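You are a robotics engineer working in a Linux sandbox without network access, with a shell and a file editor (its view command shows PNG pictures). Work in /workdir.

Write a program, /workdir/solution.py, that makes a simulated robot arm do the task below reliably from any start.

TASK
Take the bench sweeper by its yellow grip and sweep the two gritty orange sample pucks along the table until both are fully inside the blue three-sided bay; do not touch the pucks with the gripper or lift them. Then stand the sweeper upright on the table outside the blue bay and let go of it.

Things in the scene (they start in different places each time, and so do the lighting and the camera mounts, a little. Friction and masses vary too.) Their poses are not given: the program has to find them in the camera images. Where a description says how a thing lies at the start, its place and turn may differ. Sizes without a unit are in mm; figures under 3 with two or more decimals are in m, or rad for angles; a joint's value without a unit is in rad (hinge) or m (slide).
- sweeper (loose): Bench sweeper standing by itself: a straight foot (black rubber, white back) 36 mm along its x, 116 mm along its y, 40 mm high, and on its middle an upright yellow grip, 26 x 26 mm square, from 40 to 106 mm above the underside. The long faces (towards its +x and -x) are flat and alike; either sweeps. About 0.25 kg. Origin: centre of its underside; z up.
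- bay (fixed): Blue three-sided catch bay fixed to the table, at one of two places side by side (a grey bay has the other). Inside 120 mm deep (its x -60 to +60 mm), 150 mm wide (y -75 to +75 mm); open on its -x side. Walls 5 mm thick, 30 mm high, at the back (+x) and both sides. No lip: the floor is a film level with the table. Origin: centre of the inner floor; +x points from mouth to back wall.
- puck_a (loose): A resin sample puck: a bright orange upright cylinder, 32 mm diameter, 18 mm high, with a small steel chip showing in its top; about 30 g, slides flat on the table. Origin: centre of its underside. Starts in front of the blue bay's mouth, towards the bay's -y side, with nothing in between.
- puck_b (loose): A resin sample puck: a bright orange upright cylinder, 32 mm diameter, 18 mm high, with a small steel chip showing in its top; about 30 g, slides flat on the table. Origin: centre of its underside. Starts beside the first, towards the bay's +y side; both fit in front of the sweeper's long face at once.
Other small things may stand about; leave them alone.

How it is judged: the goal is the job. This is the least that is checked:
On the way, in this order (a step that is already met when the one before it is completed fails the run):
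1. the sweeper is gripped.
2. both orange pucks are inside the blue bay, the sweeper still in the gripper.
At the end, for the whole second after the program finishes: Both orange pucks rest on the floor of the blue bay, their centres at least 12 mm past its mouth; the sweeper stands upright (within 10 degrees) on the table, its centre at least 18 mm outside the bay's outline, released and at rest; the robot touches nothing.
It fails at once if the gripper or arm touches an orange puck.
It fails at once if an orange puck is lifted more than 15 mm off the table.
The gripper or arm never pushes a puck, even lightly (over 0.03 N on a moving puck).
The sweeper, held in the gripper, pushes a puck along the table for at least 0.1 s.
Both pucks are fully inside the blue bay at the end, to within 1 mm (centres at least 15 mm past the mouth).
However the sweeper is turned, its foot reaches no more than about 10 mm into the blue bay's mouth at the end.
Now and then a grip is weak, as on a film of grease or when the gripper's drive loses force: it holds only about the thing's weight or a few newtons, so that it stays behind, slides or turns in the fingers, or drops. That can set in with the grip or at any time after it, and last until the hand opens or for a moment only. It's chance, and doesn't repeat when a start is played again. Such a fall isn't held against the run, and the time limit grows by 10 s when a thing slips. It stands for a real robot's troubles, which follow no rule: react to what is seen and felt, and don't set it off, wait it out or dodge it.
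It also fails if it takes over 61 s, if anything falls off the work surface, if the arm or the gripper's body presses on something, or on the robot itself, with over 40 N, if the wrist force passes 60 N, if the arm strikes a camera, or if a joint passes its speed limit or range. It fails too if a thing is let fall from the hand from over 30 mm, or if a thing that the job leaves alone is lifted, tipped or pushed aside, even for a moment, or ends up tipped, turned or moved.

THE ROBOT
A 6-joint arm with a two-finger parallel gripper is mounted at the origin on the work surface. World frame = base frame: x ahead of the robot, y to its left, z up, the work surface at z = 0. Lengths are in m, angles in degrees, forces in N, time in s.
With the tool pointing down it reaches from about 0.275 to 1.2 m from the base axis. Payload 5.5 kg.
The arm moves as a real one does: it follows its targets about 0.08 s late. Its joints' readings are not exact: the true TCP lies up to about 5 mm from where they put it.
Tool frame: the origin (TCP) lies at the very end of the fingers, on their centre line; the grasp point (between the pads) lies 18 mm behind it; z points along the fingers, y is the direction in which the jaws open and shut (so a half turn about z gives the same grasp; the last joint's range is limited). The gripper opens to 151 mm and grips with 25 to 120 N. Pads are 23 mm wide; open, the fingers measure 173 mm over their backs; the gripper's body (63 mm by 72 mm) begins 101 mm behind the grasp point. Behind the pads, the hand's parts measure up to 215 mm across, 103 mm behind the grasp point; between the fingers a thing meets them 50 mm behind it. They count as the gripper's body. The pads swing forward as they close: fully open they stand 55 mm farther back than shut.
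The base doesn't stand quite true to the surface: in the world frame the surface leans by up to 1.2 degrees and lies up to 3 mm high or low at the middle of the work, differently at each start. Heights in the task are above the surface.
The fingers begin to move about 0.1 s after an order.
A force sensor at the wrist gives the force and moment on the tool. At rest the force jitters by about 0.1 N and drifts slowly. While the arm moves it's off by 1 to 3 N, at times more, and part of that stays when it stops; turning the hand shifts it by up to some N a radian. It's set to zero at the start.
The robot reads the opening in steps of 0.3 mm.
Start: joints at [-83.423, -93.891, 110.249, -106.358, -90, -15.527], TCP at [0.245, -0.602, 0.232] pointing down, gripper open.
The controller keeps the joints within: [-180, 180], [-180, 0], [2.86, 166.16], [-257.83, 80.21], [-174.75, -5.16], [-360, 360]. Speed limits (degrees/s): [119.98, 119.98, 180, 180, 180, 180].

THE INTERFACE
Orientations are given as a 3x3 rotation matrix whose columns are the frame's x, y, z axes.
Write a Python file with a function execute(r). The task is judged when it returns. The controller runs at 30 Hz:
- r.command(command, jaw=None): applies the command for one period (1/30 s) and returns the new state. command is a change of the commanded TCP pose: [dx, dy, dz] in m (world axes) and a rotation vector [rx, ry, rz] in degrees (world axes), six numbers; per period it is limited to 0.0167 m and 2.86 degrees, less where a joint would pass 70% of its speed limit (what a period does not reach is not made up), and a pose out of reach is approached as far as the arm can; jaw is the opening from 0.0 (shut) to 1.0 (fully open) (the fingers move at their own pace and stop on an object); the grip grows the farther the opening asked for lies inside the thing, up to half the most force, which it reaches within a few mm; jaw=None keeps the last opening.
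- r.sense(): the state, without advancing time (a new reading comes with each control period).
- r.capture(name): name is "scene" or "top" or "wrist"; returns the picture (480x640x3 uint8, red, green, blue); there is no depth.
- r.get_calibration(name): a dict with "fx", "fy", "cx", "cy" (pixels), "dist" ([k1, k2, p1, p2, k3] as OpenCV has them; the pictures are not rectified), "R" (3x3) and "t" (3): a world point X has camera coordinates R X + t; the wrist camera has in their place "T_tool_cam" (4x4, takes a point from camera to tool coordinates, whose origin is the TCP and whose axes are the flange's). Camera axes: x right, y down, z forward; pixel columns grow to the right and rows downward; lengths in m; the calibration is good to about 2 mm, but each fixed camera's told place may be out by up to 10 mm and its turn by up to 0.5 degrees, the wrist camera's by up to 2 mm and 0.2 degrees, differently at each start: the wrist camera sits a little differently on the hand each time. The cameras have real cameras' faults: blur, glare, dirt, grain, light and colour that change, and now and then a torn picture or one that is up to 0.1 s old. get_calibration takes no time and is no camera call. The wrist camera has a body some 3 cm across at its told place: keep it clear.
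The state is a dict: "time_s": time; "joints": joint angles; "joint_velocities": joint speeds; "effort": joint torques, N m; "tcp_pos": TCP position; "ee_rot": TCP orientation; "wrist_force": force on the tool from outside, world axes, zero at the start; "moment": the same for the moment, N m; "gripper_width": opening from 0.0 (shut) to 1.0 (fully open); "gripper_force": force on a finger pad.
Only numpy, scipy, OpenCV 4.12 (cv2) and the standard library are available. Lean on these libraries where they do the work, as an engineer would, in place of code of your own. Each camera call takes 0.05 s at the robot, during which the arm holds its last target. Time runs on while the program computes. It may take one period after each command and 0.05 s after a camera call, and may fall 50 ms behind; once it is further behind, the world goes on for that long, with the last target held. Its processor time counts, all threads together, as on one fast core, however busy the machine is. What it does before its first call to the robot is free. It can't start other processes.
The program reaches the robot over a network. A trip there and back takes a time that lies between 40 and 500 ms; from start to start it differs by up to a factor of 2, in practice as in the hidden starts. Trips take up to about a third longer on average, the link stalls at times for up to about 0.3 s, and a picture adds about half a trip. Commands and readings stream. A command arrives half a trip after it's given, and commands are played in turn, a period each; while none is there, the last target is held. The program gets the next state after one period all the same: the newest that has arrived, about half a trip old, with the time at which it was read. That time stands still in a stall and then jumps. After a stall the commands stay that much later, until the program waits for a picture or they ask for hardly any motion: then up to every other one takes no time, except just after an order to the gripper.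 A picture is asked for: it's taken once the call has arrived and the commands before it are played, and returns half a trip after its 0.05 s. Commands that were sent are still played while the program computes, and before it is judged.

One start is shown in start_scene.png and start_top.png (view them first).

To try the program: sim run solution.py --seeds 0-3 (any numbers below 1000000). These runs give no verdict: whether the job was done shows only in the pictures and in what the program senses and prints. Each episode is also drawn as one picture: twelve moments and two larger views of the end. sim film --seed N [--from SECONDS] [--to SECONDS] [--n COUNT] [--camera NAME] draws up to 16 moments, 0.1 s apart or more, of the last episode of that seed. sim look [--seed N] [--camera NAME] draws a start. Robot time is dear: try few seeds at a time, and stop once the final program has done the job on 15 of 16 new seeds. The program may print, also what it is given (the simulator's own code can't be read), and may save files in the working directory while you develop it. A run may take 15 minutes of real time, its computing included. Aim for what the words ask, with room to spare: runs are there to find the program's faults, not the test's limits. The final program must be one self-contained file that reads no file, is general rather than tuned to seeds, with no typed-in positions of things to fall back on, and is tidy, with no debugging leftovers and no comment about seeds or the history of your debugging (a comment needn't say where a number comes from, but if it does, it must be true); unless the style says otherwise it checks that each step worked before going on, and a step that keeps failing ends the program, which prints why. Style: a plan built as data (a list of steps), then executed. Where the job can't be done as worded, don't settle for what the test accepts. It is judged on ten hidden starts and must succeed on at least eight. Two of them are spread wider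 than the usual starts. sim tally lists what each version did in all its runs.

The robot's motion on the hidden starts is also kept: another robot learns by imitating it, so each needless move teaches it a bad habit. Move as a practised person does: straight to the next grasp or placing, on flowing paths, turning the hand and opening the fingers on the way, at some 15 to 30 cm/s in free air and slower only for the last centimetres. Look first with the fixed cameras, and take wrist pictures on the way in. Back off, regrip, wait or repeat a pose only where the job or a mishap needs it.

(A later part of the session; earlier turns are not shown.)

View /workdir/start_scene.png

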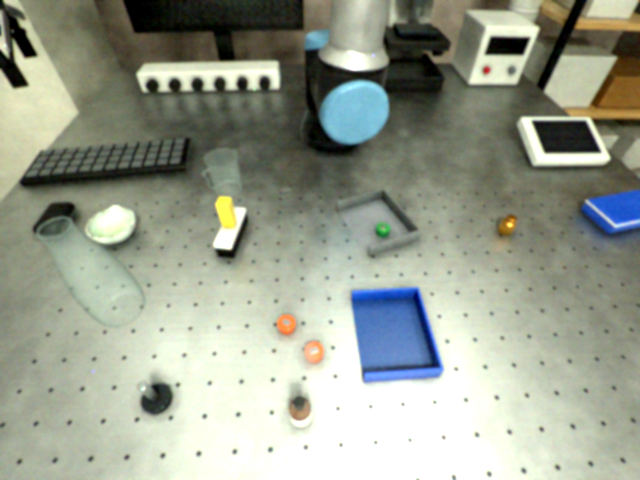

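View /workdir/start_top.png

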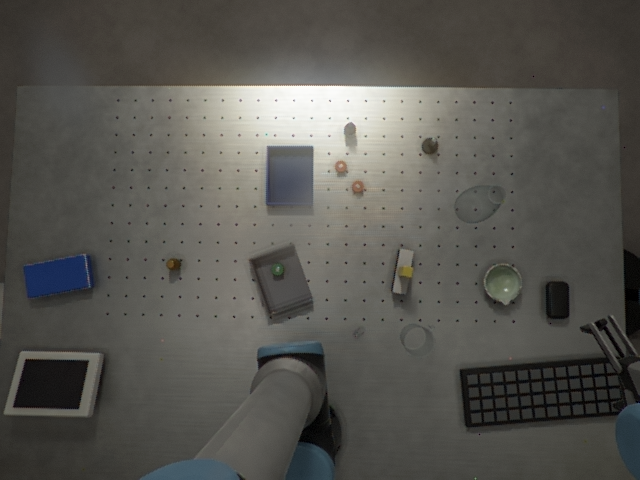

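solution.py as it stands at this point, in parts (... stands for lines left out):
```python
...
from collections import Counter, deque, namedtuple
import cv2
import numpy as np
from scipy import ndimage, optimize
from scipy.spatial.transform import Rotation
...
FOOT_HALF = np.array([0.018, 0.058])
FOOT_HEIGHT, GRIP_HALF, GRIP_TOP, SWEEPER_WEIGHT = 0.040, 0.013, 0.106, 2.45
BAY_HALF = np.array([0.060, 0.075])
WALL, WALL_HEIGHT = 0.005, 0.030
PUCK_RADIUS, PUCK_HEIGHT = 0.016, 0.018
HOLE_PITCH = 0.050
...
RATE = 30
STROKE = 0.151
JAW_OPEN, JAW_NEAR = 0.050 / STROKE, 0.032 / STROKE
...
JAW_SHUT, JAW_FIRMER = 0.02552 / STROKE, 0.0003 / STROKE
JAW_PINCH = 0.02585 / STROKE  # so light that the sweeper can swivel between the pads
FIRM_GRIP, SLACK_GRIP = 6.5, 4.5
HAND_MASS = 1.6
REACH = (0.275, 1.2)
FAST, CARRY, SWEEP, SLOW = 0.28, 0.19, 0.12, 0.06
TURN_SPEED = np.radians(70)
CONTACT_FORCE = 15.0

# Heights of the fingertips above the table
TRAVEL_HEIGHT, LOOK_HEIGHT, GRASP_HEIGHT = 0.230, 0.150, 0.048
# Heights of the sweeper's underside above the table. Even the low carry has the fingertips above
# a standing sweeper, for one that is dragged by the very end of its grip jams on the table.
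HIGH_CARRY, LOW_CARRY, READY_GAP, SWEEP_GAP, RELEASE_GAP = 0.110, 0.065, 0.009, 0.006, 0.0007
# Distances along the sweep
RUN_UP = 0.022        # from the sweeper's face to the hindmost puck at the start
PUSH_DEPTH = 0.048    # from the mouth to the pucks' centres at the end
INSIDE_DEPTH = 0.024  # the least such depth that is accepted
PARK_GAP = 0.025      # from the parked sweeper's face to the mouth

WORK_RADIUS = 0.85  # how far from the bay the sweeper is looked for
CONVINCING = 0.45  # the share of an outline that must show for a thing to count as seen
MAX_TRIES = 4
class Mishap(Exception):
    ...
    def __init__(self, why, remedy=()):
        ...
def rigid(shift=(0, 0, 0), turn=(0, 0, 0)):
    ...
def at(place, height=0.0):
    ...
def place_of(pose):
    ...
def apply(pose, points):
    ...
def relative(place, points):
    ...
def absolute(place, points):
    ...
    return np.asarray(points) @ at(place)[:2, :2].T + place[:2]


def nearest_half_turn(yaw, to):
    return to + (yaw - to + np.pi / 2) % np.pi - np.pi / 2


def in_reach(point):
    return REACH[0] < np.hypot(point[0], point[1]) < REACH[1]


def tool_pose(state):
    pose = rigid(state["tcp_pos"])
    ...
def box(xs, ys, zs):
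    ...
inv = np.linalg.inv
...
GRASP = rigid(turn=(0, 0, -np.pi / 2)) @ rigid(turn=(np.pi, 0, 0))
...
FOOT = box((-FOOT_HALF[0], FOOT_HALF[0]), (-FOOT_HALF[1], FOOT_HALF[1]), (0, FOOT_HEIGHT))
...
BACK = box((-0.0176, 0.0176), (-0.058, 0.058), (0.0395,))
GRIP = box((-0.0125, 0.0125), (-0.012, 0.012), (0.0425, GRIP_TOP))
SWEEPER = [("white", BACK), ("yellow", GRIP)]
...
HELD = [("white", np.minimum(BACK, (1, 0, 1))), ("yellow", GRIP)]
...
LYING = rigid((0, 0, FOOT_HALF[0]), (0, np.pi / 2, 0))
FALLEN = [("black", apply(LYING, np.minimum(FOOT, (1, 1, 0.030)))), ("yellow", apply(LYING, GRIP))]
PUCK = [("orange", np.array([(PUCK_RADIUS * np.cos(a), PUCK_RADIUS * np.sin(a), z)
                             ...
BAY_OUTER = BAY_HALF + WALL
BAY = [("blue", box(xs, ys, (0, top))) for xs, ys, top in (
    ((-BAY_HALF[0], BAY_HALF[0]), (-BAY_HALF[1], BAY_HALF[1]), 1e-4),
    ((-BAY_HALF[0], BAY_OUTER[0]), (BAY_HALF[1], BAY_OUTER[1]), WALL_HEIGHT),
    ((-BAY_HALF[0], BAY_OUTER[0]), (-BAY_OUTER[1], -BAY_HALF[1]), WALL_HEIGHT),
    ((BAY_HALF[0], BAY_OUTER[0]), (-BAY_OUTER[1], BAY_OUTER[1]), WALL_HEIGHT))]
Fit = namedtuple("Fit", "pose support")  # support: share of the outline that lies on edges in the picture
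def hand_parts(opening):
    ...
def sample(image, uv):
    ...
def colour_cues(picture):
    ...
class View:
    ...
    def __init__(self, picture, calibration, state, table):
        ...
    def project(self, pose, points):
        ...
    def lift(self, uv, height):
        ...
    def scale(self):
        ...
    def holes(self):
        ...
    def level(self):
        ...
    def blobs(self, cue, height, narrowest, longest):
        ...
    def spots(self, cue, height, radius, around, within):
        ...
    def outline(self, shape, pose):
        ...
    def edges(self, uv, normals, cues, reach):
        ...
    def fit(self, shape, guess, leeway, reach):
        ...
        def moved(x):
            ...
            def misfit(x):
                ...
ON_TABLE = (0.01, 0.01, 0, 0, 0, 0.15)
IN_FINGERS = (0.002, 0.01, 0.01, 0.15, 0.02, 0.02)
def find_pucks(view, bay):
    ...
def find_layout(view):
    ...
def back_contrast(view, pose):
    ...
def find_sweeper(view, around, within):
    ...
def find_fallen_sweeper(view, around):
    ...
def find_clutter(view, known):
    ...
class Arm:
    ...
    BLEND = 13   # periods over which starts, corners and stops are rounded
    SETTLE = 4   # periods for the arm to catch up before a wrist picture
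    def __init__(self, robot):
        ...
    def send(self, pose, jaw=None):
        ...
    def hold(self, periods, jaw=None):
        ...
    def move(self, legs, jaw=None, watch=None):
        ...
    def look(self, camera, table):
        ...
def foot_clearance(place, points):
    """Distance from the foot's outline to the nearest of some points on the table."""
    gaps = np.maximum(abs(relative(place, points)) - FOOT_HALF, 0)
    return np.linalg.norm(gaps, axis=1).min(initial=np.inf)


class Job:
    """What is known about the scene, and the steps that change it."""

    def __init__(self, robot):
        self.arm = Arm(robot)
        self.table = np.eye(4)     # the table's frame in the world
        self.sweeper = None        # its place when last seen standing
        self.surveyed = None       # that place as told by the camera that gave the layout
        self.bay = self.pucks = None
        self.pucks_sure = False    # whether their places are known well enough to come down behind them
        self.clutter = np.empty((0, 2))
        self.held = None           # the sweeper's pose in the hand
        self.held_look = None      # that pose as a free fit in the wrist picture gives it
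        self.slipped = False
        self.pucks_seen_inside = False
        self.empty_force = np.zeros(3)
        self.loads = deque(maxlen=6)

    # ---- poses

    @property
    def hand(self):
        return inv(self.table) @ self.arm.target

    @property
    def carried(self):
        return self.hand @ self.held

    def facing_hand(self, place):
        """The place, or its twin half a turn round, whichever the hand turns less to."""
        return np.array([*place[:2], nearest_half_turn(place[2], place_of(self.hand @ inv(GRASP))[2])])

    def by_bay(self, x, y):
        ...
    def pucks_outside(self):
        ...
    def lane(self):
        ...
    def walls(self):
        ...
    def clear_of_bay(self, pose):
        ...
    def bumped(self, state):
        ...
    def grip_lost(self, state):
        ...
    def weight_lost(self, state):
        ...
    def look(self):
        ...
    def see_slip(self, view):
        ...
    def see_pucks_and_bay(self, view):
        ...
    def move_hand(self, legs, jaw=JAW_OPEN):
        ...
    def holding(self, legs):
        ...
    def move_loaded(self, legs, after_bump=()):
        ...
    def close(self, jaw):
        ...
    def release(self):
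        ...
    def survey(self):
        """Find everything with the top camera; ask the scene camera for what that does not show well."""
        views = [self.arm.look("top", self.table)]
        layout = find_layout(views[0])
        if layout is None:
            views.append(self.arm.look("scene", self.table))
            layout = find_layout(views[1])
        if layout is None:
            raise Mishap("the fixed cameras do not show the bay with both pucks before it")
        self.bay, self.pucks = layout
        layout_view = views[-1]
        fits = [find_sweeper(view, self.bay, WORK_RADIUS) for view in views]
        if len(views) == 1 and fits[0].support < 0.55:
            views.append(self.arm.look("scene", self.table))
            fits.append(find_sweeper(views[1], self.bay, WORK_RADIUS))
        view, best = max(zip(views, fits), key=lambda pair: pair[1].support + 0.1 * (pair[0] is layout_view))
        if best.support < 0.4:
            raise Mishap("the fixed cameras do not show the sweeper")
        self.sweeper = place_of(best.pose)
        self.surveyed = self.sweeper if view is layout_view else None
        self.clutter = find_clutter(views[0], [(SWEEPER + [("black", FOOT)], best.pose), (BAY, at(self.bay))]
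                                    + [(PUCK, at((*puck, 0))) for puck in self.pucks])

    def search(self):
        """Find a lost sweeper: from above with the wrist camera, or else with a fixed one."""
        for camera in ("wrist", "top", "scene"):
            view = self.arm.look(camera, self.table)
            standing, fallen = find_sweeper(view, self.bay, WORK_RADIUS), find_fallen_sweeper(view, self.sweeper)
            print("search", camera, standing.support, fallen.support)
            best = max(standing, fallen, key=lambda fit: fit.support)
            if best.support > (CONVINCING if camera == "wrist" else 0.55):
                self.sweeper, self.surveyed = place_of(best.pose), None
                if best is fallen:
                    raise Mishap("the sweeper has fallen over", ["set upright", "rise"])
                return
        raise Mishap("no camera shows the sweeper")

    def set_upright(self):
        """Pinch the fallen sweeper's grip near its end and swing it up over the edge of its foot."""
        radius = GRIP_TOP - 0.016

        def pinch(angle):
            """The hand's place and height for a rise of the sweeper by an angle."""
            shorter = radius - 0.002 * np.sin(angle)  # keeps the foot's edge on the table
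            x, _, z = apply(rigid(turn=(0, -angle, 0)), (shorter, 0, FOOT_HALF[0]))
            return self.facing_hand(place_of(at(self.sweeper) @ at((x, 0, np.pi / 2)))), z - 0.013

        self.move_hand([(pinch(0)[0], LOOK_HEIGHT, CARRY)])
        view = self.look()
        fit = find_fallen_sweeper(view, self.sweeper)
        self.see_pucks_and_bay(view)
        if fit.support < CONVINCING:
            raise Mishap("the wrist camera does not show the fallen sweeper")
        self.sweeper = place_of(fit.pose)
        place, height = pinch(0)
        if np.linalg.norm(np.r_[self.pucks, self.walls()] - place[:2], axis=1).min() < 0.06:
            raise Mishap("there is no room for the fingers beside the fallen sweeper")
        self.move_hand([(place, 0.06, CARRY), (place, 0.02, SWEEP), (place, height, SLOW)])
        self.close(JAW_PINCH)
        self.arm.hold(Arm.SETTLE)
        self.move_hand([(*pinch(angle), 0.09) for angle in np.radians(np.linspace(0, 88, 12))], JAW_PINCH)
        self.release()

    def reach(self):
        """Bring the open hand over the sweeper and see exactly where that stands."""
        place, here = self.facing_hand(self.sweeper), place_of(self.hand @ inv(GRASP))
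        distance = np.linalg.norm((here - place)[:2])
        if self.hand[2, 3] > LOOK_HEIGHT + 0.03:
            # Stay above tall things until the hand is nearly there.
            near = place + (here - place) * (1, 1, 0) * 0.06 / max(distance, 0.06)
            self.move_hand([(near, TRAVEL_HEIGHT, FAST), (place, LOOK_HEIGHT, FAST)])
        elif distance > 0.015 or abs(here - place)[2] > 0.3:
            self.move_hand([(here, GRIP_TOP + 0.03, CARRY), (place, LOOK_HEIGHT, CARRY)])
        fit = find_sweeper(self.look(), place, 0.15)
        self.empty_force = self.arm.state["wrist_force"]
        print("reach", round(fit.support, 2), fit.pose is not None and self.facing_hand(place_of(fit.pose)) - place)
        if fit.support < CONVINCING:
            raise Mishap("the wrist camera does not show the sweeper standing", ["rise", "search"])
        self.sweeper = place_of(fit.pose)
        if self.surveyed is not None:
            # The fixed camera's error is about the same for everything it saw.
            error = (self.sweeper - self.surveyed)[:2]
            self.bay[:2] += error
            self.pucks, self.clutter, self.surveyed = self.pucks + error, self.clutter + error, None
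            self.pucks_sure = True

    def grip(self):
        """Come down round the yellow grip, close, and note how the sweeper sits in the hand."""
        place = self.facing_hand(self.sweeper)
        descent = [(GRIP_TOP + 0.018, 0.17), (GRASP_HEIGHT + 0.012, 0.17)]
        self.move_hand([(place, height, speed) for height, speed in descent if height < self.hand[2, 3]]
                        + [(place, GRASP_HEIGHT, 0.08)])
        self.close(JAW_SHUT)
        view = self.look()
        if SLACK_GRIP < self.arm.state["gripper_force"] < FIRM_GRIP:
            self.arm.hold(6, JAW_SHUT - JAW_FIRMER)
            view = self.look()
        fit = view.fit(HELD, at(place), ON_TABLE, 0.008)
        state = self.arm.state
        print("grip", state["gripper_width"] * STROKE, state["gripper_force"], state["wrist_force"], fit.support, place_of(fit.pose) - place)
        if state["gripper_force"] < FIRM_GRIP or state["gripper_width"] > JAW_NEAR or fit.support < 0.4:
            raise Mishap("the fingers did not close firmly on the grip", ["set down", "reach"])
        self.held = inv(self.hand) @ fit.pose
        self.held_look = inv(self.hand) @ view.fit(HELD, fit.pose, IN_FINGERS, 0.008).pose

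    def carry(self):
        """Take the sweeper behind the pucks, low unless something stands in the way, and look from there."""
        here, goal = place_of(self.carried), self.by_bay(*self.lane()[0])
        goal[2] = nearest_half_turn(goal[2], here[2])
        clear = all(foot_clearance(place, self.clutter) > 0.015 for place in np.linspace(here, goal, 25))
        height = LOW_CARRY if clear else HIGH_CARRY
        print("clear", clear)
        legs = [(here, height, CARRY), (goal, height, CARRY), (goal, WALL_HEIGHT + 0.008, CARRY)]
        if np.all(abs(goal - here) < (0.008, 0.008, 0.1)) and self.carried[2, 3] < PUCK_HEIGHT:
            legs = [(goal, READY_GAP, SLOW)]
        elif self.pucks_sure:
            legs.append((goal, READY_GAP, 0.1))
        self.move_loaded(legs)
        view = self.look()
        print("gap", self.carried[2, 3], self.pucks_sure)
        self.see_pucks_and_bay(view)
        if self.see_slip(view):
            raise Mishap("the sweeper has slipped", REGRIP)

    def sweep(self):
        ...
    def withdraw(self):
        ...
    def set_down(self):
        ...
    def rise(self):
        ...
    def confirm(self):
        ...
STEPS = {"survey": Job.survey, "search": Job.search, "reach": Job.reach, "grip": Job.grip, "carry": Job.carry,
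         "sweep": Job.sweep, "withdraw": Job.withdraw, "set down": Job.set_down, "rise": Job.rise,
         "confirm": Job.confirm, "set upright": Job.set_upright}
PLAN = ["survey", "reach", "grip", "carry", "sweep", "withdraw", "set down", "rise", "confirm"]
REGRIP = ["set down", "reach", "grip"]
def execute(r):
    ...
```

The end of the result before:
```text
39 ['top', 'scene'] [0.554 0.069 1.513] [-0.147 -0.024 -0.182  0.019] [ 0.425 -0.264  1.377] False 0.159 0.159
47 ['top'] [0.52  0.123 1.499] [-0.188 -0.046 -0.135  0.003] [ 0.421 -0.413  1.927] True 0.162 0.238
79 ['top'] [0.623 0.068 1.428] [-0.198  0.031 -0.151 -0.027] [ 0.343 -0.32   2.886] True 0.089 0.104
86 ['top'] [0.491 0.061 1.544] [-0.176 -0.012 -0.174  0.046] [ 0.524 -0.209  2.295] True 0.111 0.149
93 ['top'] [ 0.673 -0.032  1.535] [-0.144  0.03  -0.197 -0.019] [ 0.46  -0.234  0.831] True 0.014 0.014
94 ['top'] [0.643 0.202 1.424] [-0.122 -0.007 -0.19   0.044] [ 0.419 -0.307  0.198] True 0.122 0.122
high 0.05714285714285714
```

```bash
cd /workdir; python3 - <<'E'
import re
s=open('solution.py').read()
def rep(a,b):
    global s
    assert s.count(a)==1,(s.count(a),a); s=s.replace(a,b)
rep("0.230, 0.150, 0.048","0.250, 0.150, 0.048")
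rep('''        self.surveyed = self.sweeper if view is layout_view else None
''','''        self.surveyed = self.sweeper if view is layout_view else None
        self.pucks_sure = view is layout_view and view.levelled
''')
rep('''            self.pucks_sure = True
''','')
rep('''        for camera in ("wrist", "top", "scene"):
''','''        self.surveyed, self.pucks_sure = None, False
        for camera in ("wrist", "top", "scene"):
''')
rep("self.sweeper, self.surveyed = place_of(best.pose), None","self.sweeper = place_of(best.pose)")
a=s.index("        height = LOW_CARRY if clear"); b=s.index("        view = self.look()\n        print(\"gap\"")
s=s[:a]+'''        height = LOW_CARRY if clear else HIGH_CARRY
        legs = [(goal, READY_GAP if self.pucks_sure else OVER_WALLS, 0.1)]
        if apart(here, goal):
            legs[:0] = [(here, height, CARRY), (goal, height, CARRY), (goal, OVER_WALLS, CARRY)]
        self.move_loaded(legs)
'''+s[b:]
rep('''HIGH_CARRY, LOW_CARRY, READY_GAP, SWEEP_GAP, RELEASE_GAP = 0.110, 0.065, 0.009, 0.006, 0.0007''','''HIGH_CARRY, LOW_CARRY, OVER_WALLS = 0.110, 0.065, 0.038
READY_GAP, SWEEP_GAP, RELEASE_GAP = 0.009, 0.006, 0.0007''')
rep("TRAVEL_HEIGHT, LOOK_HEIGHT, GRASP_HEIGHT = 0.250, 0.150, 0.048","TRAVEL_HEIGHT, LOOK_HEIGHT, OVER_GRIP, GRASP_HEIGHT = 0.250, 0.150, 0.124, 0.048")
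rep('''def in_reach''','''def apart(place, other):
    return np.linalg.norm((place - other)[:2]) > 0.009 or abs(place - other)[2] > 0.15


def in_reach''')
rep('''        elif distance > 0.015 or abs(here - place)[2] > 0.3:
            self.move_hand([(here, GRIP_TOP + 0.03, CARRY), (place, LOOK_HEIGHT, CARRY)])''','''        elif apart(here, place):
            self.move_hand([(here, max(self.hand[2, 3], OVER_GRIP + 0.01), CARRY), (place, LOOK_HEIGHT, CARRY)])''')
rep('''        place = self.facing_hand(self.sweeper)
        descent = [(GRIP_TOP + 0.018, 0.17), (GRASP_HEIGHT + 0.012, 0.17)]
        self.move_hand([(place, height, speed) for height, speed in descent if height < self.hand[2, 3]]
                        + [(place, GRASP_HEIGHT, 0.08)])
''','''        place = self.facing_hand(self.sweeper)
        if self.hand[2, 3] < OVER_GRIP and apart(self.hand_place, place):
            raise Mishap("the sweeper is not between the fingers", ["reach"])
        legs = [(place, height, 0.17) for height in (OVER_GRIP, GRASP_HEIGHT + 0.012) if height < self.hand[2, 3]]
        self.move_hand(legs + [(place, GRASP_HEIGHT, 0.08)])
''')
rep('''    @property
    def carried''','''    @property
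    def hand_place(self):
        """The place of a sweeper that the hand is right over."""
        return place_of(self.hand @ inv(GRASP))

    @property
    def carried''')
rep("place_of(self.hand @ inv(GRASP))[2])","self.hand_place[2])")
rep("self.facing_hand(self.sweeper), place_of(self.hand @ inv(GRASP))","self.facing_hand(self.sweeper), self.hand_place")
open('dbg.py','w').write(s)
s=re.sub(r'\n *print\("[^\n]*(?<!outside it\."\))(?=\n)','',s)
open('solution.py','w').write(s)
E
grep -n print solution.py; cat solution.py
```

```text
870:                print(f"Stopped, as the step '{step}' keeps failing: {mishap}.")
872:            print(f"{step}: {mishap}.")
874:    print("Done: both pucks are in the bay and the sweeper stands outside it.")
"""Sweep two orange pucks into the blue bay with the bench sweeper, then stand it outside the bay.

The fixed cameras give the layout. The wrist camera refines it on the way in, measures the table's
height and lean from its grid of holes, and shows whether the sweeper has moved in the fingers.
Units are m, rad, N and s. Places are (x, y, yaw) on the table; poses are 4x4 matrices.
"""
from collections import Counter, deque, namedtuple

import cv2
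import numpy as np
from scipy import ndimage, optimize
from scipy.spatial.transform import Rotation

# Things
FOOT_HALF = np.array([0.018, 0.058])
FOOT_HEIGHT, GRIP_HALF, GRIP_TOP, SWEEPER_WEIGHT = 0.040, 0.013, 0.106, 2.45
BAY_HALF = np.array([0.060, 0.075])
WALL, WALL_HEIGHT = 0.005, 0.030
PUCK_RADIUS, PUCK_HEIGHT = 0.016, 0.018
HOLE_PITCH = 0.050

# Robot
RATE = 30
STROKE = 0.151
JAW_OPEN, JAW_NEAR = 0.050 / STROKE, 0.032 / STROKE
# Some 9 N a pad carry the sweeper, yet let it give in the fingers if it is pressed on something.
JAW_SHUT, JAW_FIRMER = 0.02552 / STROKE, 0.0003 / STROKE
JAW_PINCH = 0.02585 / STROKE  # so light that the sweeper can swivel between the pads
FIRM_GRIP, SLACK_GRIP = 6.5, 4.5
HAND_MASS = 1.6
REACH = (0.275, 1.2)
FAST, CARRY, SWEEP, SLOW = 0.28, 0.19, 0.12, 0.06
TURN_SPEED = np.radians(70)
CONTACT_FORCE = 15.0

# Heights of the fingertips above the table
TRAVEL_HEIGHT, LOOK_HEIGHT, OVER_GRIP, GRASP_HEIGHT = 0.250, 0.150, 0.124, 0.048
# Heights of the sweeper's underside above the table. Even the low carry has the fingertips above
# a standing sweeper, for one that is dragged by the very end of its grip jams on the table.
HIGH_CARRY, LOW_CARRY, OVER_WALLS = 0.110, 0.065, 0.038
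READY_GAP, SWEEP_GAP, RELEASE_GAP = 0.009, 0.006, 0.0007
# Distances along the sweep
RUN_UP = 0.022        # from the sweeper's face to the hindmost puck at the start
PUSH_DEPTH = 0.048    # from the mouth to the pucks' centres at the end
INSIDE_DEPTH = 0.024  # the least such depth that is accepted
PARK_GAP = 0.025      # from the parked sweeper's face to the mouth

WORK_RADIUS = 0.85  # how far from the bay the sweeper is looked for
CONVINCING = 0.45  # the share of an outline that must show for a thing to count as seen
MAX_TRIES = 4


class Mishap(Exception):
    """A step did not work. `remedy` lists the steps to take before it is tried again."""

    def __init__(self, why, remedy=()):
        super().__init__(why)
        self.remedy = list(remedy)


# ---------------------------------------------------------------- geometry

def rigid(shift=(0, 0, 0), turn=(0, 0, 0)):
    pose = np.eye(4)
    pose[:3, :3] = cv2.Rodrigues(np.array(turn, float))[0]
    pose[:3, 3] = np.ravel(shift)
    return pose


def at(place, height=0.0):
    return rigid((place[0], place[1], height), (0, 0, place[2]))


def place_of(pose):
    return np.array([pose[0, 3], pose[1, 3], np.arctan2(pose[1, 0], pose[0, 0])])


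def apply(pose, points):
    return np.asarray(points) @ pose[:3, :3].T + pose[:3, 3]


def relative(place, points):
    """Points on the table in the frame of a place."""
    return (np.asarray(points)[..., :2] - place[:2]) @ at(place)[:2, :2]


def absolute(place, points):
    """The reverse of `relative`."""
    return np.asarray(points) @ at(place)[:2, :2].T + place[:2]


def nearest_half_turn(yaw, to):
    return to + (yaw - to + np.pi / 2) % np.pi - np.pi / 2


def apart(place, other):
    return np.linalg.norm((place - other)[:2]) > 0.009 or abs(place - other)[2] > 0.15


def in_reach(point):
    return REACH[0] < np.hypot(point[0], point[1]) < REACH[1]


def tool_pose(state):
    pose = rigid(state["tcp_pos"])
    pose[:3, :3] = state["ee_rot"]
    return pose


def box(xs, ys, zs):
    return np.array([(x, y, z) for x in xs for y in ys for z in zs])


inv = np.linalg.inv

# The hand comes from above, with its jaws across the foot's long faces.
GRASP = rigid(turn=(0, 0, -np.pi / 2)) @ rigid(turn=(np.pi, 0, 0))

# A shape is a list of convex parts, each with the colour cue that shows its outline.
FOOT = box((-FOOT_HALF[0], FOOT_HALF[0]), (-FOOT_HALF[1], FOOT_HALF[1]), (0, FOOT_HEIGHT))
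# The sweeper's white back and yellow grip as they look: a little smaller than their nominal sizes.
BACK = box((-0.0176, 0.0176), (-0.058, 0.058), (0.0395,))
GRIP = box((-0.0125, 0.0125), (-0.012, 0.012), (0.0425, GRIP_TOP))
SWEEPER = [("white", BACK), ("yellow", GRIP)]
# In the hand only the half of the back on the wrist camera's side shows.
HELD = [("white", np.minimum(BACK, (1, 0, 1))), ("yellow", GRIP)]
# Fallen on a long face: the origin is on the underside's lower edge and the grip points along x.
LYING = rigid((0, 0, FOOT_HALF[0]), (0, np.pi / 2, 0))
FALLEN = [("black", apply(LYING, np.minimum(FOOT, (1, 1, 0.030)))), ("yellow", apply(LYING, GRIP))]
PUCK = [("orange", np.array([(PUCK_RADIUS * np.cos(a), PUCK_RADIUS * np.sin(a), z)
                             for a in np.arange(16) * np.pi / 8 for z in (0, PUCK_HEIGHT)]))]
BAY_OUTER = BAY_HALF + WALL
BAY = [("blue", box(xs, ys, (0, top))) for xs, ys, top in (
    ((-BAY_HALF[0], BAY_HALF[0]), (-BAY_HALF[1], BAY_HALF[1]), 1e-4),
    ((-BAY_HALF[0], BAY_OUTER[0]), (BAY_HALF[1], BAY_OUTER[1]), WALL_HEIGHT),
    ((-BAY_HALF[0], BAY_OUTER[0]), (-BAY_OUTER[1], -BAY_HALF[1]), WALL_HEIGHT),
    ((BAY_HALF[0], BAY_OUTER[0]), (-BAY_OUTER[1], BAY_OUTER[1]), WALL_HEIGHT))]


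# ---------------------------------------------------------------- vision

Fit = namedtuple("Fit", "pose support")  # support: share of the outline that lies on edges in the picture


def hand_parts(opening):
    """Rough convex parts of the hand in the tool frame: each side's pad and links, and the body."""
    parts = [box((-0.017, 0.017), (-0.036, 0.036), (-0.13, -0.2))]
    for side in (-1, 1):
        pad = box((-0.012, 0.012), side * (opening / 2 + np.array([0.001, 0.011])), (0, -0.035))
        links = box((-0.014, 0.014), side * (opening / 2 + np.array([0.004, 0.036])), (-0.044,))
        parts += [pad, np.r_[links, box((-0.014, 0.014), (side * 0.008, side * 0.039), (-0.13,))]]
    return parts


def sample(image, uv):
    return ndimage.map_coordinates(image, [uv[..., 1], uv[..., 0]], order=1, mode="nearest")


def colour_cues(picture):
    """How blue, yellow, orange, white and black each pixel is, with the tint of the light taken out."""
    small = cv2.resize(picture, None, fx=1 / 8, fy=1 / 8, interpolation=cv2.INTER_AREA).astype(np.float32) + 4
    tint = small / small.mean(2, keepdims=True)
    grey = np.exp(-((tint - np.median(tint, (0, 1))) ** 2).sum(2, keepdims=True) / 0.15 ** 2) + 1e-4
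    tint = cv2.GaussianBlur(tint * grey, (0, 0), 4) / cv2.GaussianBlur(grey, (0, 0), 4)[..., None]
    smooth = cv2.GaussianBlur(picture.astype(np.float32), (0, 0), 0.8)
    r, g, b = cv2.split(smooth / cv2.resize(tint, picture.shape[1::-1]))
    level = np.maximum(np.maximum(r, g), b) + 25
    lightness = np.log((r + g + b) / 3 + 15) / 2
    return {"blue": (b - (r + g) / 2) / level,
            "yellow": (np.minimum(r, g) - b - abs(r - g) / 2) / level,
            "orange": (r - g - abs(g - b) / 2) / level,
            "white": lightness, "black": -lightness}


class View:
    """A picture, with the camera's pose over the table. Everything found in it is in the table's frame."""

    def __init__(self, picture, calibration, state, table):
        c = calibration
        self.matrix = np.array([[c["fx"], 0, c["cx"]], [0, c["fy"], c["cy"]], [0, 0, 1]])
        self.distortion = np.asarray(c["dist"], float)
        self.table = table
        self.unseen = np.ones(picture.shape[:2], np.uint8)  # the border, and what the hand hides
        self.unseen[4:-4, 4:-4] = 0
        if "T_tool_cam" in c:
            self.camera = tool_pose(state) @ c["T_tool_cam"]
            for part in hand_parts(state["gripper_width"] * STROKE):
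                corners = self.project(inv(table) @ tool_pose(state), part)
                cv2.fillConvexPoly(self.unseen, cv2.convexHull(corners.round().astype(np.int32)), 1)
        else:
            self.camera = inv(np.block([[np.asarray(c["R"]), np.reshape(c["t"], (3, 1))], [np.zeros(3), 1]]))
        self.cues = colour_cues(picture)
        self.levelled = self.level()

    def project(self, pose, points):
        local = apply(inv(self.camera) @ self.table @ pose, points)
        return cv2.projectPoints(local, np.zeros(3), np.zeros(3), self.matrix, self.distortion)[0][:, 0]

    def lift(self, uv, height):
        """Where the rays through the pixels are at the given height above the table."""
        rays = cv2.undistortPoints(np.asarray(uv, float).reshape(-1, 1, 2), self.matrix, self.distortion)[:, 0]
        eye = inv(self.table) @ self.camera
        rays = np.c_[rays, np.ones(len(rays))] @ eye[:3, :3].T
        return eye[:2, 3] + rays[:, :2] * (height - eye[2, 3]) / rays[:, 2:]

    @property
    def scale(self):
        """Rough pixels per metre on the table."""
        return self.matrix[0, 0] / self.camera[2, 3]

    def holes(self):
        """Centres of the small round dark spots."""
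        size = max(1.0, 0.0019 * self.scale)
        spots = cv2.GaussianBlur(self.cues["white"], (0, 0), 2 * size) - cv2.GaussianBlur(self.cues["white"], (0, 0), size)
        faintest = max(0.015, 6 * np.median(abs(spots[::4, ::4])))
        y, x = np.nonzero((spots == cv2.dilate(spots, np.ones((9, 9)))) & (spots > faintest) & (self.unseen == 0))
        gx, gy, xx, yy, xy = (cv2.Sobel(spots, -1, i, j, scale=scale)[y, x] for i, j, scale in (
            (1, 0, 1 / 8), (0, 1, 1 / 8), (2, 0, 1 / 4), (0, 2, 1 / 4), (1, 1, 1 / 4)))
        keep = (xx + yy) ** 2 < 4.6 * (xx * yy - xy ** 2)
        return np.c_[x[keep] - gx[keep] / xx[keep], y[keep] - gy[keep] / yy[keep]]

    def level(self):
        """Correct the table's height and lean from its grid of holes; tell whether that worked."""
        uv = self.holes()
        if len(uv) < 15:
            return False
        spots = self.lift(uv, 0) @ [1, 1j]
        spots -= np.median(spots.real) + 1j * np.median(spots.imag)
        steps = (spots[:, None] - spots).ravel()
        steps = steps[abs(abs(steps) / HOLE_PITCH - 1) < 0.1]
        if len(steps) < 20:
            return False
        rough = np.exp(0.25j * np.angle(np.sum(steps ** 4)))
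        steps = steps * 1j ** -np.round(np.angle(steps / rough) / (np.pi / 2))
        cells = spots / (np.median(steps.real) + 1j * np.median(steps.imag))
        cells = np.c_[cells.real, cells.imag]
        cells -= np.angle(np.exp(2j * np.pi * cells).sum(0)) / (2 * np.pi)
        grid = np.c_[np.round(cells) * HOLE_PITCH, np.zeros(len(cells))]
        good = abs(cells - np.round(cells)).max(1) < 0.15
        for tolerance in (4.0, 2.0, 1.0, 0.7):
            if good.sum() < 15:
                return False
            _, turn, shift = cv2.solvePnP(grid[good], uv[good], self.matrix, self.distortion)
            seen = cv2.projectPoints(grid, turn, shift, self.matrix, self.distortion)[0][:, 0]
            error = np.linalg.norm(seen - uv, axis=1)
            good = error < tolerance
        plane = self.camera @ rigid(shift, turn)
        normal, point = plane[:3, 2], plane[:3, 3]
        near_misses = (error < 0.15 * HOLE_PITCH * self.scale).sum() - good.sum()
        if good.sum() < max(15, 3 * near_misses) or normal[2] < np.cos(np.radians(3)) or abs(point[2]) > 0.03:
            return False
        self.table = rigid((0, 0, point @ normal / normal[2]), np.cross((0, 0, 1), normal))
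        return True

    def blobs(self, cue, height, narrowest, longest):
        """Places of the patches of a colour that are of about the right size; x lies along their short side."""
        places = []
        for threshold in (0.24, 0.12, 0.06):
            mask = (self.cues[cue] > threshold).astype(np.uint8)
            for contour in cv2.findContours(mask, cv2.RETR_EXTERNAL, cv2.CHAIN_APPROX_SIMPLE)[0]:
                if cv2.contourArea(contour) < (0.5 * narrowest * self.scale) ** 2:
                    continue
                centre, sides, angle = cv2.minAreaRect(self.lift(contour, height).astype(np.float32))
                fresh = all(np.hypot(*(p[:2] - centre)) > narrowest for p in places)
                if fresh and narrowest < min(sides) and max(sides) < longest and in_reach(centre):
                    places.append(np.array([*centre, np.radians(angle + 90 * (sides[0] > sides[1]))]))
        return places

    def spots(self, cue, height, radius, around, within):
        """Where the small spots of a colour are, the strongest first, up to a distance from a place."""
        size = 0.55 * radius * self.scale
        near = cv2.GaussianBlur(self.cues[cue], (0, 0), size)
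        contrast = np.minimum(near, near - cv2.blur(near, (int(10 * size) | 1,) * 2))
        y, x = np.nonzero((contrast == cv2.dilate(contrast, np.ones((int(3 * size) | 1,) * 2))) & (contrast > 0.03))
        if not len(x):
            return []
        points = self.lift(np.c_[x, y][np.argsort(-contrast[y, x])], height)
        return [point for point in points if in_reach(point) and np.linalg.norm(point - around[:2]) < within]

    def outline(self, shape, pose):
        """Points along the shape's visible outline, their outward normals in the picture and their cues."""
        corners = [self.project(pose, part) for _, part in shape]
        hulls = [cv2.convexHull(c.astype(np.float32), returnPoints=False)[:, 0] for c in corners]
        points, normals, cues = [], [], []
        for i, (cue, part) in enumerate(shape):
            # Parts of one colour merge; a later part of another colour hides this one and blurs it nearby.
            covers = [(corners[j][hulls[j]].astype(np.float32), 0 if other == cue else 0.006 * self.scale)
                      for j, (other, _) in enumerate(shape) if j > i or (j < i and other == cue)]
            for a, b in zip(hulls[i], np.roll(hulls[i], -1)):
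                side = corners[i][b] - corners[i][a]
                length = np.hypot(*side) + 1e-9
                normal = np.array([side[1], -side[0]]) / length
                count = int(np.clip(length / 3, 1, 20))
                shares = (np.arange(count)[:, None] + 0.5) / count
                for share, pixel in zip(shares, corners[i][a] + shares * side + normal):
                    if all(cv2.pointPolygonTest(cover, tuple(pixel), True) < -margin for cover, margin in covers):
                        points.append(part[a] + share * (part[b] - part[a]))
                        normals.append(normal)
                        cues.append(cue)
        points, normals, cues = np.array(points), np.array(normals), np.array(cues)
        seen = sample(self.unseen, self.project(pose, points)) == 0
        return points[seen], normals[seen], cues[seen]

    def edges(self, uv, normals, cues, reach):
        """Offset and strength of the best edge within `reach` pixels along each normal."""
< truncated lines 309-600 >
....01), 0.01)],
                      key=lambda fit: fit.support)
        if hanging.support > max(0.5, standing.support) and self.arm.state["gripper_force"] > 0:
            pose = hanging.pose @ inv(self.held_look) @ self.held
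            self.sweeper, self.held = place_of(pose), inv(self.hand) @ pose
        else:
            self.sweeper, self.held = place_of(standing.pose if standing.support > 0.5 else expected), None
        self.slipped = True
        self.pucks_sure &= (max(hanging.support, standing.support) > 0.5
                            and foot_clearance(self.sweeper, self.pucks) > PUCK_RADIUS + 0.01)
        return True

    def see_pucks_and_bay(self, view):
        """Correct the bay and the pucks; tell how many pucks were seen."""
        pucks = relative(self.bay, self.pucks)
        fit = max((view.fit(BAY, at(self.bay), (0.01, 0.01, 0, 0, 0, 0.04), reach) for reach in (0.008, 0.025)),
                  key=lambda fit: fit.support)
        if fit.support > CONVINCING:
            self.bay = place_of(fit.pose)
        found = relative(self.bay, find_pucks(view, self.bay))
        found = found[(abs(found[:, 1]) < BAY_HALF[1]) & (found[:, 0] < BAY_HALF[0])][:2]
        # Sweeping moves a puck along the bay's x, so its y says more about which one it is.
        seen, known = optimize.linear_sum_assignment((((found[:, None] - pucks) * (1, 4)) ** 2).sum(2))
        pucks[known] = found[seen]
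        self.pucks = absolute(self.bay, pucks)
        return len(seen)

    # ---- moving

    def move_hand(self, legs, jaw=JAW_OPEN):
        """Move the hand through (sweeper's place, height of the fingertips, speed) triples."""
        poses = [(self.table @ at(place, height) @ GRASP, speed) for place, height, speed in legs]
        if objection := self.arm.move(poses, jaw, self.bumped):
            raise Mishap(objection, ["rise", "search", "reach"])

    def holding(self, legs):
        """The hand's poses and speeds for (sweeper's place, height of its underside, speed) triples."""
        return [(self.table @ at(place, height) @ inv(self.held), speed) for place, height, speed in legs]

    def move_loaded(self, legs, after_bump=()):
        """Move the sweeper, stopping to look if anything feels wrong."""
        self.loads.clear()
        objection = self.arm.move(self.holding(legs),
                                  watch=lambda s: self.bumped(s) or self.grip_lost(s) or self.weight_lost(s))
        if not objection:
            return
        if self.see_slip(self.look()):
            raise Mishap(f"{objection} and the sweeper has slipped", REGRIP)
        if self.bumped(self.arm.state):
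            self.clutter = np.r_[self.clutter, [self.carried[:2, 3]]]
            raise Mishap(objection, after_bump)
        self.empty_force = self.arm.state["wrist_force"] + (0, 0, SWEEPER_WEIGHT)
        raise Mishap(f"{objection}, but the sweeper is still held")

    def close(self, jaw):
        """Close the fingers, gently over the last millimetres."""
        for opening in np.r_[[JAW_NEAR] * 3, np.linspace(JAW_NEAR, jaw, 5), [jaw] * 2]:
            self.arm.hold(1, opening)

    def release(self):
        self.held, self.slipped = None, False
        for _ in range(RATE * 2):
            self.arm.hold(1, JAW_OPEN)
            if self.arm.state["gripper_width"] > JAW_SHUT + 0.003 / STROKE:
                return
        raise Mishap("the fingers do not open")

    # ---- steps

    def survey(self):
        """Find everything with the top camera; ask the scene camera for what that does not show well."""
        views = [self.arm.look("top", self.table)]
        layout = find_layout(views[0])
        if layout is None:
            views.append(self.arm.look("scene", self.table))
            layout = find_layout(views[1])
        if layout is None:
            raise Mishap("the fixed cameras do not show the bay with both pucks before it")
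        self.bay, self.pucks = layout
        layout_view = views[-1]
        fits = [find_sweeper(view, self.bay, WORK_RADIUS) for view in views]
        if len(views) == 1 and fits[0].support < 0.55:
            views.append(self.arm.look("scene", self.table))
            fits.append(find_sweeper(views[1], self.bay, WORK_RADIUS))
        view, best = max(zip(views, fits), key=lambda pair: pair[1].support + 0.1 * (pair[0] is layout_view))
        if best.support < 0.4:
            raise Mishap("the fixed cameras do not show the sweeper")
        self.sweeper = place_of(best.pose)
        self.surveyed = self.sweeper if view is layout_view else None
        self.pucks_sure = view is layout_view and view.levelled
        self.clutter = find_clutter(views[0], [(SWEEPER + [("black", FOOT)], best.pose), (BAY, at(self.bay))]
                                    + [(PUCK, at((*puck, 0))) for puck in self.pucks])

    def search(self):
        """Find a lost sweeper: from above with the wrist camera, or else with a fixed one."""
        self.surveyed, self.pucks_sure = None, False
        for camera in ("wrist", "top", "scene"):
            view = self.arm.look(camera, self.table)
            standing, fallen = find_sweeper(view, self.bay, WORK_RADIUS), find_fallen_sweeper(view, self.sweeper)
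            best = max(standing, fallen, key=lambda fit: fit.support)
            if best.support > (CONVINCING if camera == "wrist" else 0.55):
                self.sweeper = place_of(best.pose)
                if best is fallen:
                    raise Mishap("the sweeper has fallen over", ["set upright", "rise"])
                return
        raise Mishap("no camera shows the sweeper")

    def set_upright(self):
        """Pinch the fallen sweeper's grip near its end and swing it up over the edge of its foot."""
        radius = GRIP_TOP - 0.016

        def pinch(angle):
            """The hand's place and height for a rise of the sweeper by an angle."""
            shorter = radius - 0.002 * np.sin(angle)  # keeps the foot's edge on the table
            x, _, z = apply(rigid(turn=(0, -angle, 0)), (shorter, 0, FOOT_HALF[0]))
            return self.facing_hand(place_of(at(self.sweeper) @ at((x, 0, np.pi / 2)))), z - 0.013

        self.move_hand([(pinch(0)[0], LOOK_HEIGHT, CARRY)])
        view = self.look()
        fit = find_fallen_sweeper(view, self.sweeper)
        self.see_pucks_and_bay(view)
        if fit.support < CONVINCING:
            raise Mishap("the wrist camera does not show the fallen sweeper")
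        self.sweeper = place_of(fit.pose)
        place, height = pinch(0)
        if np.linalg.norm(np.r_[self.pucks, self.walls()] - place[:2], axis=1).min() < 0.06:
            raise Mishap("there is no room for the fingers beside the fallen sweeper")
        self.move_hand([(place, 0.06, CARRY), (place, 0.02, SWEEP), (place, height, SLOW)])
        self.close(JAW_PINCH)
        self.arm.hold(Arm.SETTLE)
        self.move_hand([(*pinch(angle), 0.09) for angle in np.radians(np.linspace(0, 88, 12))], JAW_PINCH)
        self.release()

    def reach(self):
        """Bring the open hand over the sweeper and see exactly where that stands."""
        place, here = self.facing_hand(self.sweeper), self.hand_place
        distance = np.linalg.norm((here - place)[:2])
        if self.hand[2, 3] > LOOK_HEIGHT + 0.03:
            # Stay above tall things until the hand is nearly there.
            near = place + (here - place) * (1, 1, 0) * 0.06 / max(distance, 0.06)
            self.move_hand([(near, TRAVEL_HEIGHT, FAST), (place, LOOK_HEIGHT, FAST)])
        elif apart(here, place):
            self.move_hand([(here, max(self.hand[2, 3], OVER_GRIP + 0.01), CARRY), (place, LOOK_HEIGHT, CARRY)])
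        fit = find_sweeper(self.look(), place, 0.15)
        self.empty_force = self.arm.state["wrist_force"]
        if fit.support < CONVINCING:
            raise Mishap("the wrist camera does not show the sweeper standing", ["rise", "search"])
        self.sweeper = place_of(fit.pose)
        if self.surveyed is not None:
            # The fixed camera's error is about the same for everything it saw.
            error = (self.sweeper - self.surveyed)[:2]
            self.bay[:2] += error
            self.pucks, self.clutter, self.surveyed = self.pucks + error, self.clutter + error, None

    def grip(self):
        """Come down round the yellow grip, close, and note how the sweeper sits in the hand."""
        place = self.facing_hand(self.sweeper)
        if self.hand[2, 3] < OVER_GRIP and apart(self.hand_place, place):
            raise Mishap("the sweeper is not between the fingers", ["reach"])
        legs = [(place, height, 0.17) for height in (OVER_GRIP, GRASP_HEIGHT + 0.012) if height < self.hand[2, 3]]
        self.move_hand(legs + [(place, GRASP_HEIGHT, 0.08)])
        self.close(JAW_SHUT)
        view = self.look()
        if SLACK_GRIP < self.arm.state["gripper_force"] < FIRM_GRIP:
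            self.arm.hold(6, JAW_SHUT - JAW_FIRMER)
            view = self.look()
        fit = view.fit(HELD, at(place), ON_TABLE, 0.008)
        state = self.arm.state
        if state["gripper_force"] < FIRM_GRIP or state["gripper_width"] > JAW_NEAR or fit.support < 0.4:
            raise Mishap("the fingers did not close firmly on the grip", ["set down", "reach"])
        self.held = inv(self.hand) @ fit.pose
        self.held_look = inv(self.hand) @ view.fit(HELD, fit.pose, IN_FINGERS, 0.008).pose

    def carry(self):
        """Take the sweeper behind the pucks, low unless something stands in the way, and look from there."""
        here, goal = place_of(self.carried), self.by_bay(*self.lane()[0])
        goal[2] = nearest_half_turn(goal[2], here[2])
        clear = all(foot_clearance(place, self.clutter) > 0.015 for place in np.linspace(here, goal, 25))
        height = LOW_CARRY if clear else HIGH_CARRY
        legs = [(goal, READY_GAP if self.pucks_sure else OVER_WALLS, 0.1)]
        if apart(here, goal):
            legs[:0] = [(here, height, CARRY), (goal, height, CARRY), (goal, OVER_WALLS, CARRY)]
        self.move_loaded(legs)
        view = self.look()
        self.see_pucks_and_bay(view)
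        if self.see_slip(view):
            raise Mishap("the sweeper has slipped", REGRIP)

    def sweep(self):
        """Push the pucks into the bay in one stroke."""
        if abs(relative(self.bay, self.pucks)[:, 1]).max() > BAY_HALF[1] - PUCK_RADIUS:
            raise Mishap("a puck is not in front of the bay's mouth", ["carry"])
        start, mouth, end = self.lane()
        here = place_of(self.carried)
        x, y = relative(self.bay, here)
        if self.carried[2, 3] > PUCK_HEIGHT:
            x, legs = start[0], [(self.by_bay(*start), PUCK_HEIGHT + 0.008, SWEEP), (self.by_bay(*start), SWEEP_GAP, 0.08)]
        elif abs(y - start[1]) < 0.012 and abs(nearest_half_turn(here[2] - self.bay[2], 0)) < 0.15:
            legs = [(here, SWEEP_GAP, SLOW)]
        else:
            raise Mishap("the sweeper is no longer square behind the pucks", ["carry"])
        if x < mouth[0]:
            legs.append((self.by_bay(*mouth), SWEEP_GAP, SWEEP))
        self.move_loaded(legs + [(self.by_bay(*end), SWEEP_GAP, 0.08)], after_bump=["carry"])
        pushed = [(end[0] + FOOT_HALF[0] + PUCK_RADIUS, y) for _, y in relative(self.bay, self.pucks)]
        self.pucks = absolute(self.bay, pushed)

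    def withdraw(self):
        """Draw the sweeper back out of the bay and see that the pucks stay in."""
        park = self.by_bay(-BAY_HALF[0] - PARK_GAP - FOOT_HALF[0], self.lane()[1][1])
        self.move_loaded([(place_of(self.carried), SWEEP_GAP, SLOW), (park, SWEEP_GAP, 0.15)])
        view = self.look()
        seen = self.see_pucks_and_bay(view)
        slipped = self.see_slip(view)
        if len(self.pucks_outside()):
            raise Mishap("a puck is not well inside the bay", REGRIP * slipped + ["carry", "sweep"])
        self.pucks_seen_inside = seen == 2

    def set_down(self):
        """Stand the sweeper on the table, where it is if nothing lies under it, and open the hand."""
        # After a slip its height in the hand is known less well.
        gap = 0.003 if self.slipped else RELEASE_GAP
        if self.held is not None and self.carried[2, 3] > gap + 0.001:
            self.sweeper, legs = place_of(self.carried), []
            margin = min(foot_clearance(self.sweeper, self.pucks) - PUCK_RADIUS,
                         foot_clearance(self.sweeper, np.r_[self.walls(), self.clutter]))
            if self.carried[2, 3] > PUCK_HEIGHT and margin < 0.004:
                height = max(LOW_CARRY, self.carried[2, 3])
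                legs = [(self.sweeper, height, SWEEP), (self.by_bay(*self.lane()[0]), height, SWEEP)]
                self.sweeper = legs[-1][0]
            if self.carried[2, 3] > PUCK_HEIGHT:
                legs.append((self.sweeper, 0.012, SWEEP))
            self.arm.move(self.holding(legs + [(self.sweeper, gap, SLOW)]), watch=self.bumped)
        self.release()

    def rise(self):
        """Take the open hand straight up."""
        self.arm.move([(self.table @ rigid((0, 0, LOOK_HEIGHT - self.hand[2, 3])) @ self.hand, CARRY)], JAW_OPEN)

    def confirm(self):
        """See that the sweeper stands clear of the bay and that both pucks are in it."""
        view = self.look()
        fit = find_sweeper(view, self.sweeper, 0.15)
        if fit.support < CONVINCING:
            raise Mishap("the wrist camera does not show the sweeper standing", ["search"])
        self.sweeper = place_of(fit.pose)
        self.pucks_seen_inside |= self.see_pucks_and_bay(view) == 2
        if len(self.pucks_outside()):
            raise Mishap("a puck is not well inside the bay", PLAN[1:-1])
        if not self.clear_of_bay(fit.pose):
            raise Mishap("the sweeper stands too near the bay", ["reach", "grip", "withdraw", "set down", "rise"])
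        if not self.pucks_seen_inside:
            raise Mishap("the wrist camera does not show both pucks")


STEPS = {"survey": Job.survey, "search": Job.search, "reach": Job.reach, "grip": Job.grip, "carry": Job.carry,
         "sweep": Job.sweep, "withdraw": Job.withdraw, "set down": Job.set_down, "rise": Job.rise,
         "confirm": Job.confirm, "set upright": Job.set_upright}
PLAN = ["survey", "reach", "grip", "carry", "sweep", "withdraw", "set down", "rise", "confirm"]
REGRIP = ["set down", "reach", "grip"]


def execute(r):
    cv2.setNumThreads(1)
    job, todo, failures = Job(r), list(PLAN), Counter()
    while todo:
        step = todo[0]
        try:
            STEPS[step](job)
            todo.pop(0)
        except Mishap as mishap:
            failures[step] += 1
            if failures[step] == MAX_TRIES:
                print(f"Stopped, as the step '{step}' keeps failing: {mishap}.")
                return
            print(f"{step}: {mishap}.")
            todo = mishap.remedy + todo
    print("Done: both pucks are in the bay and the sweeper stands outside it.")
```

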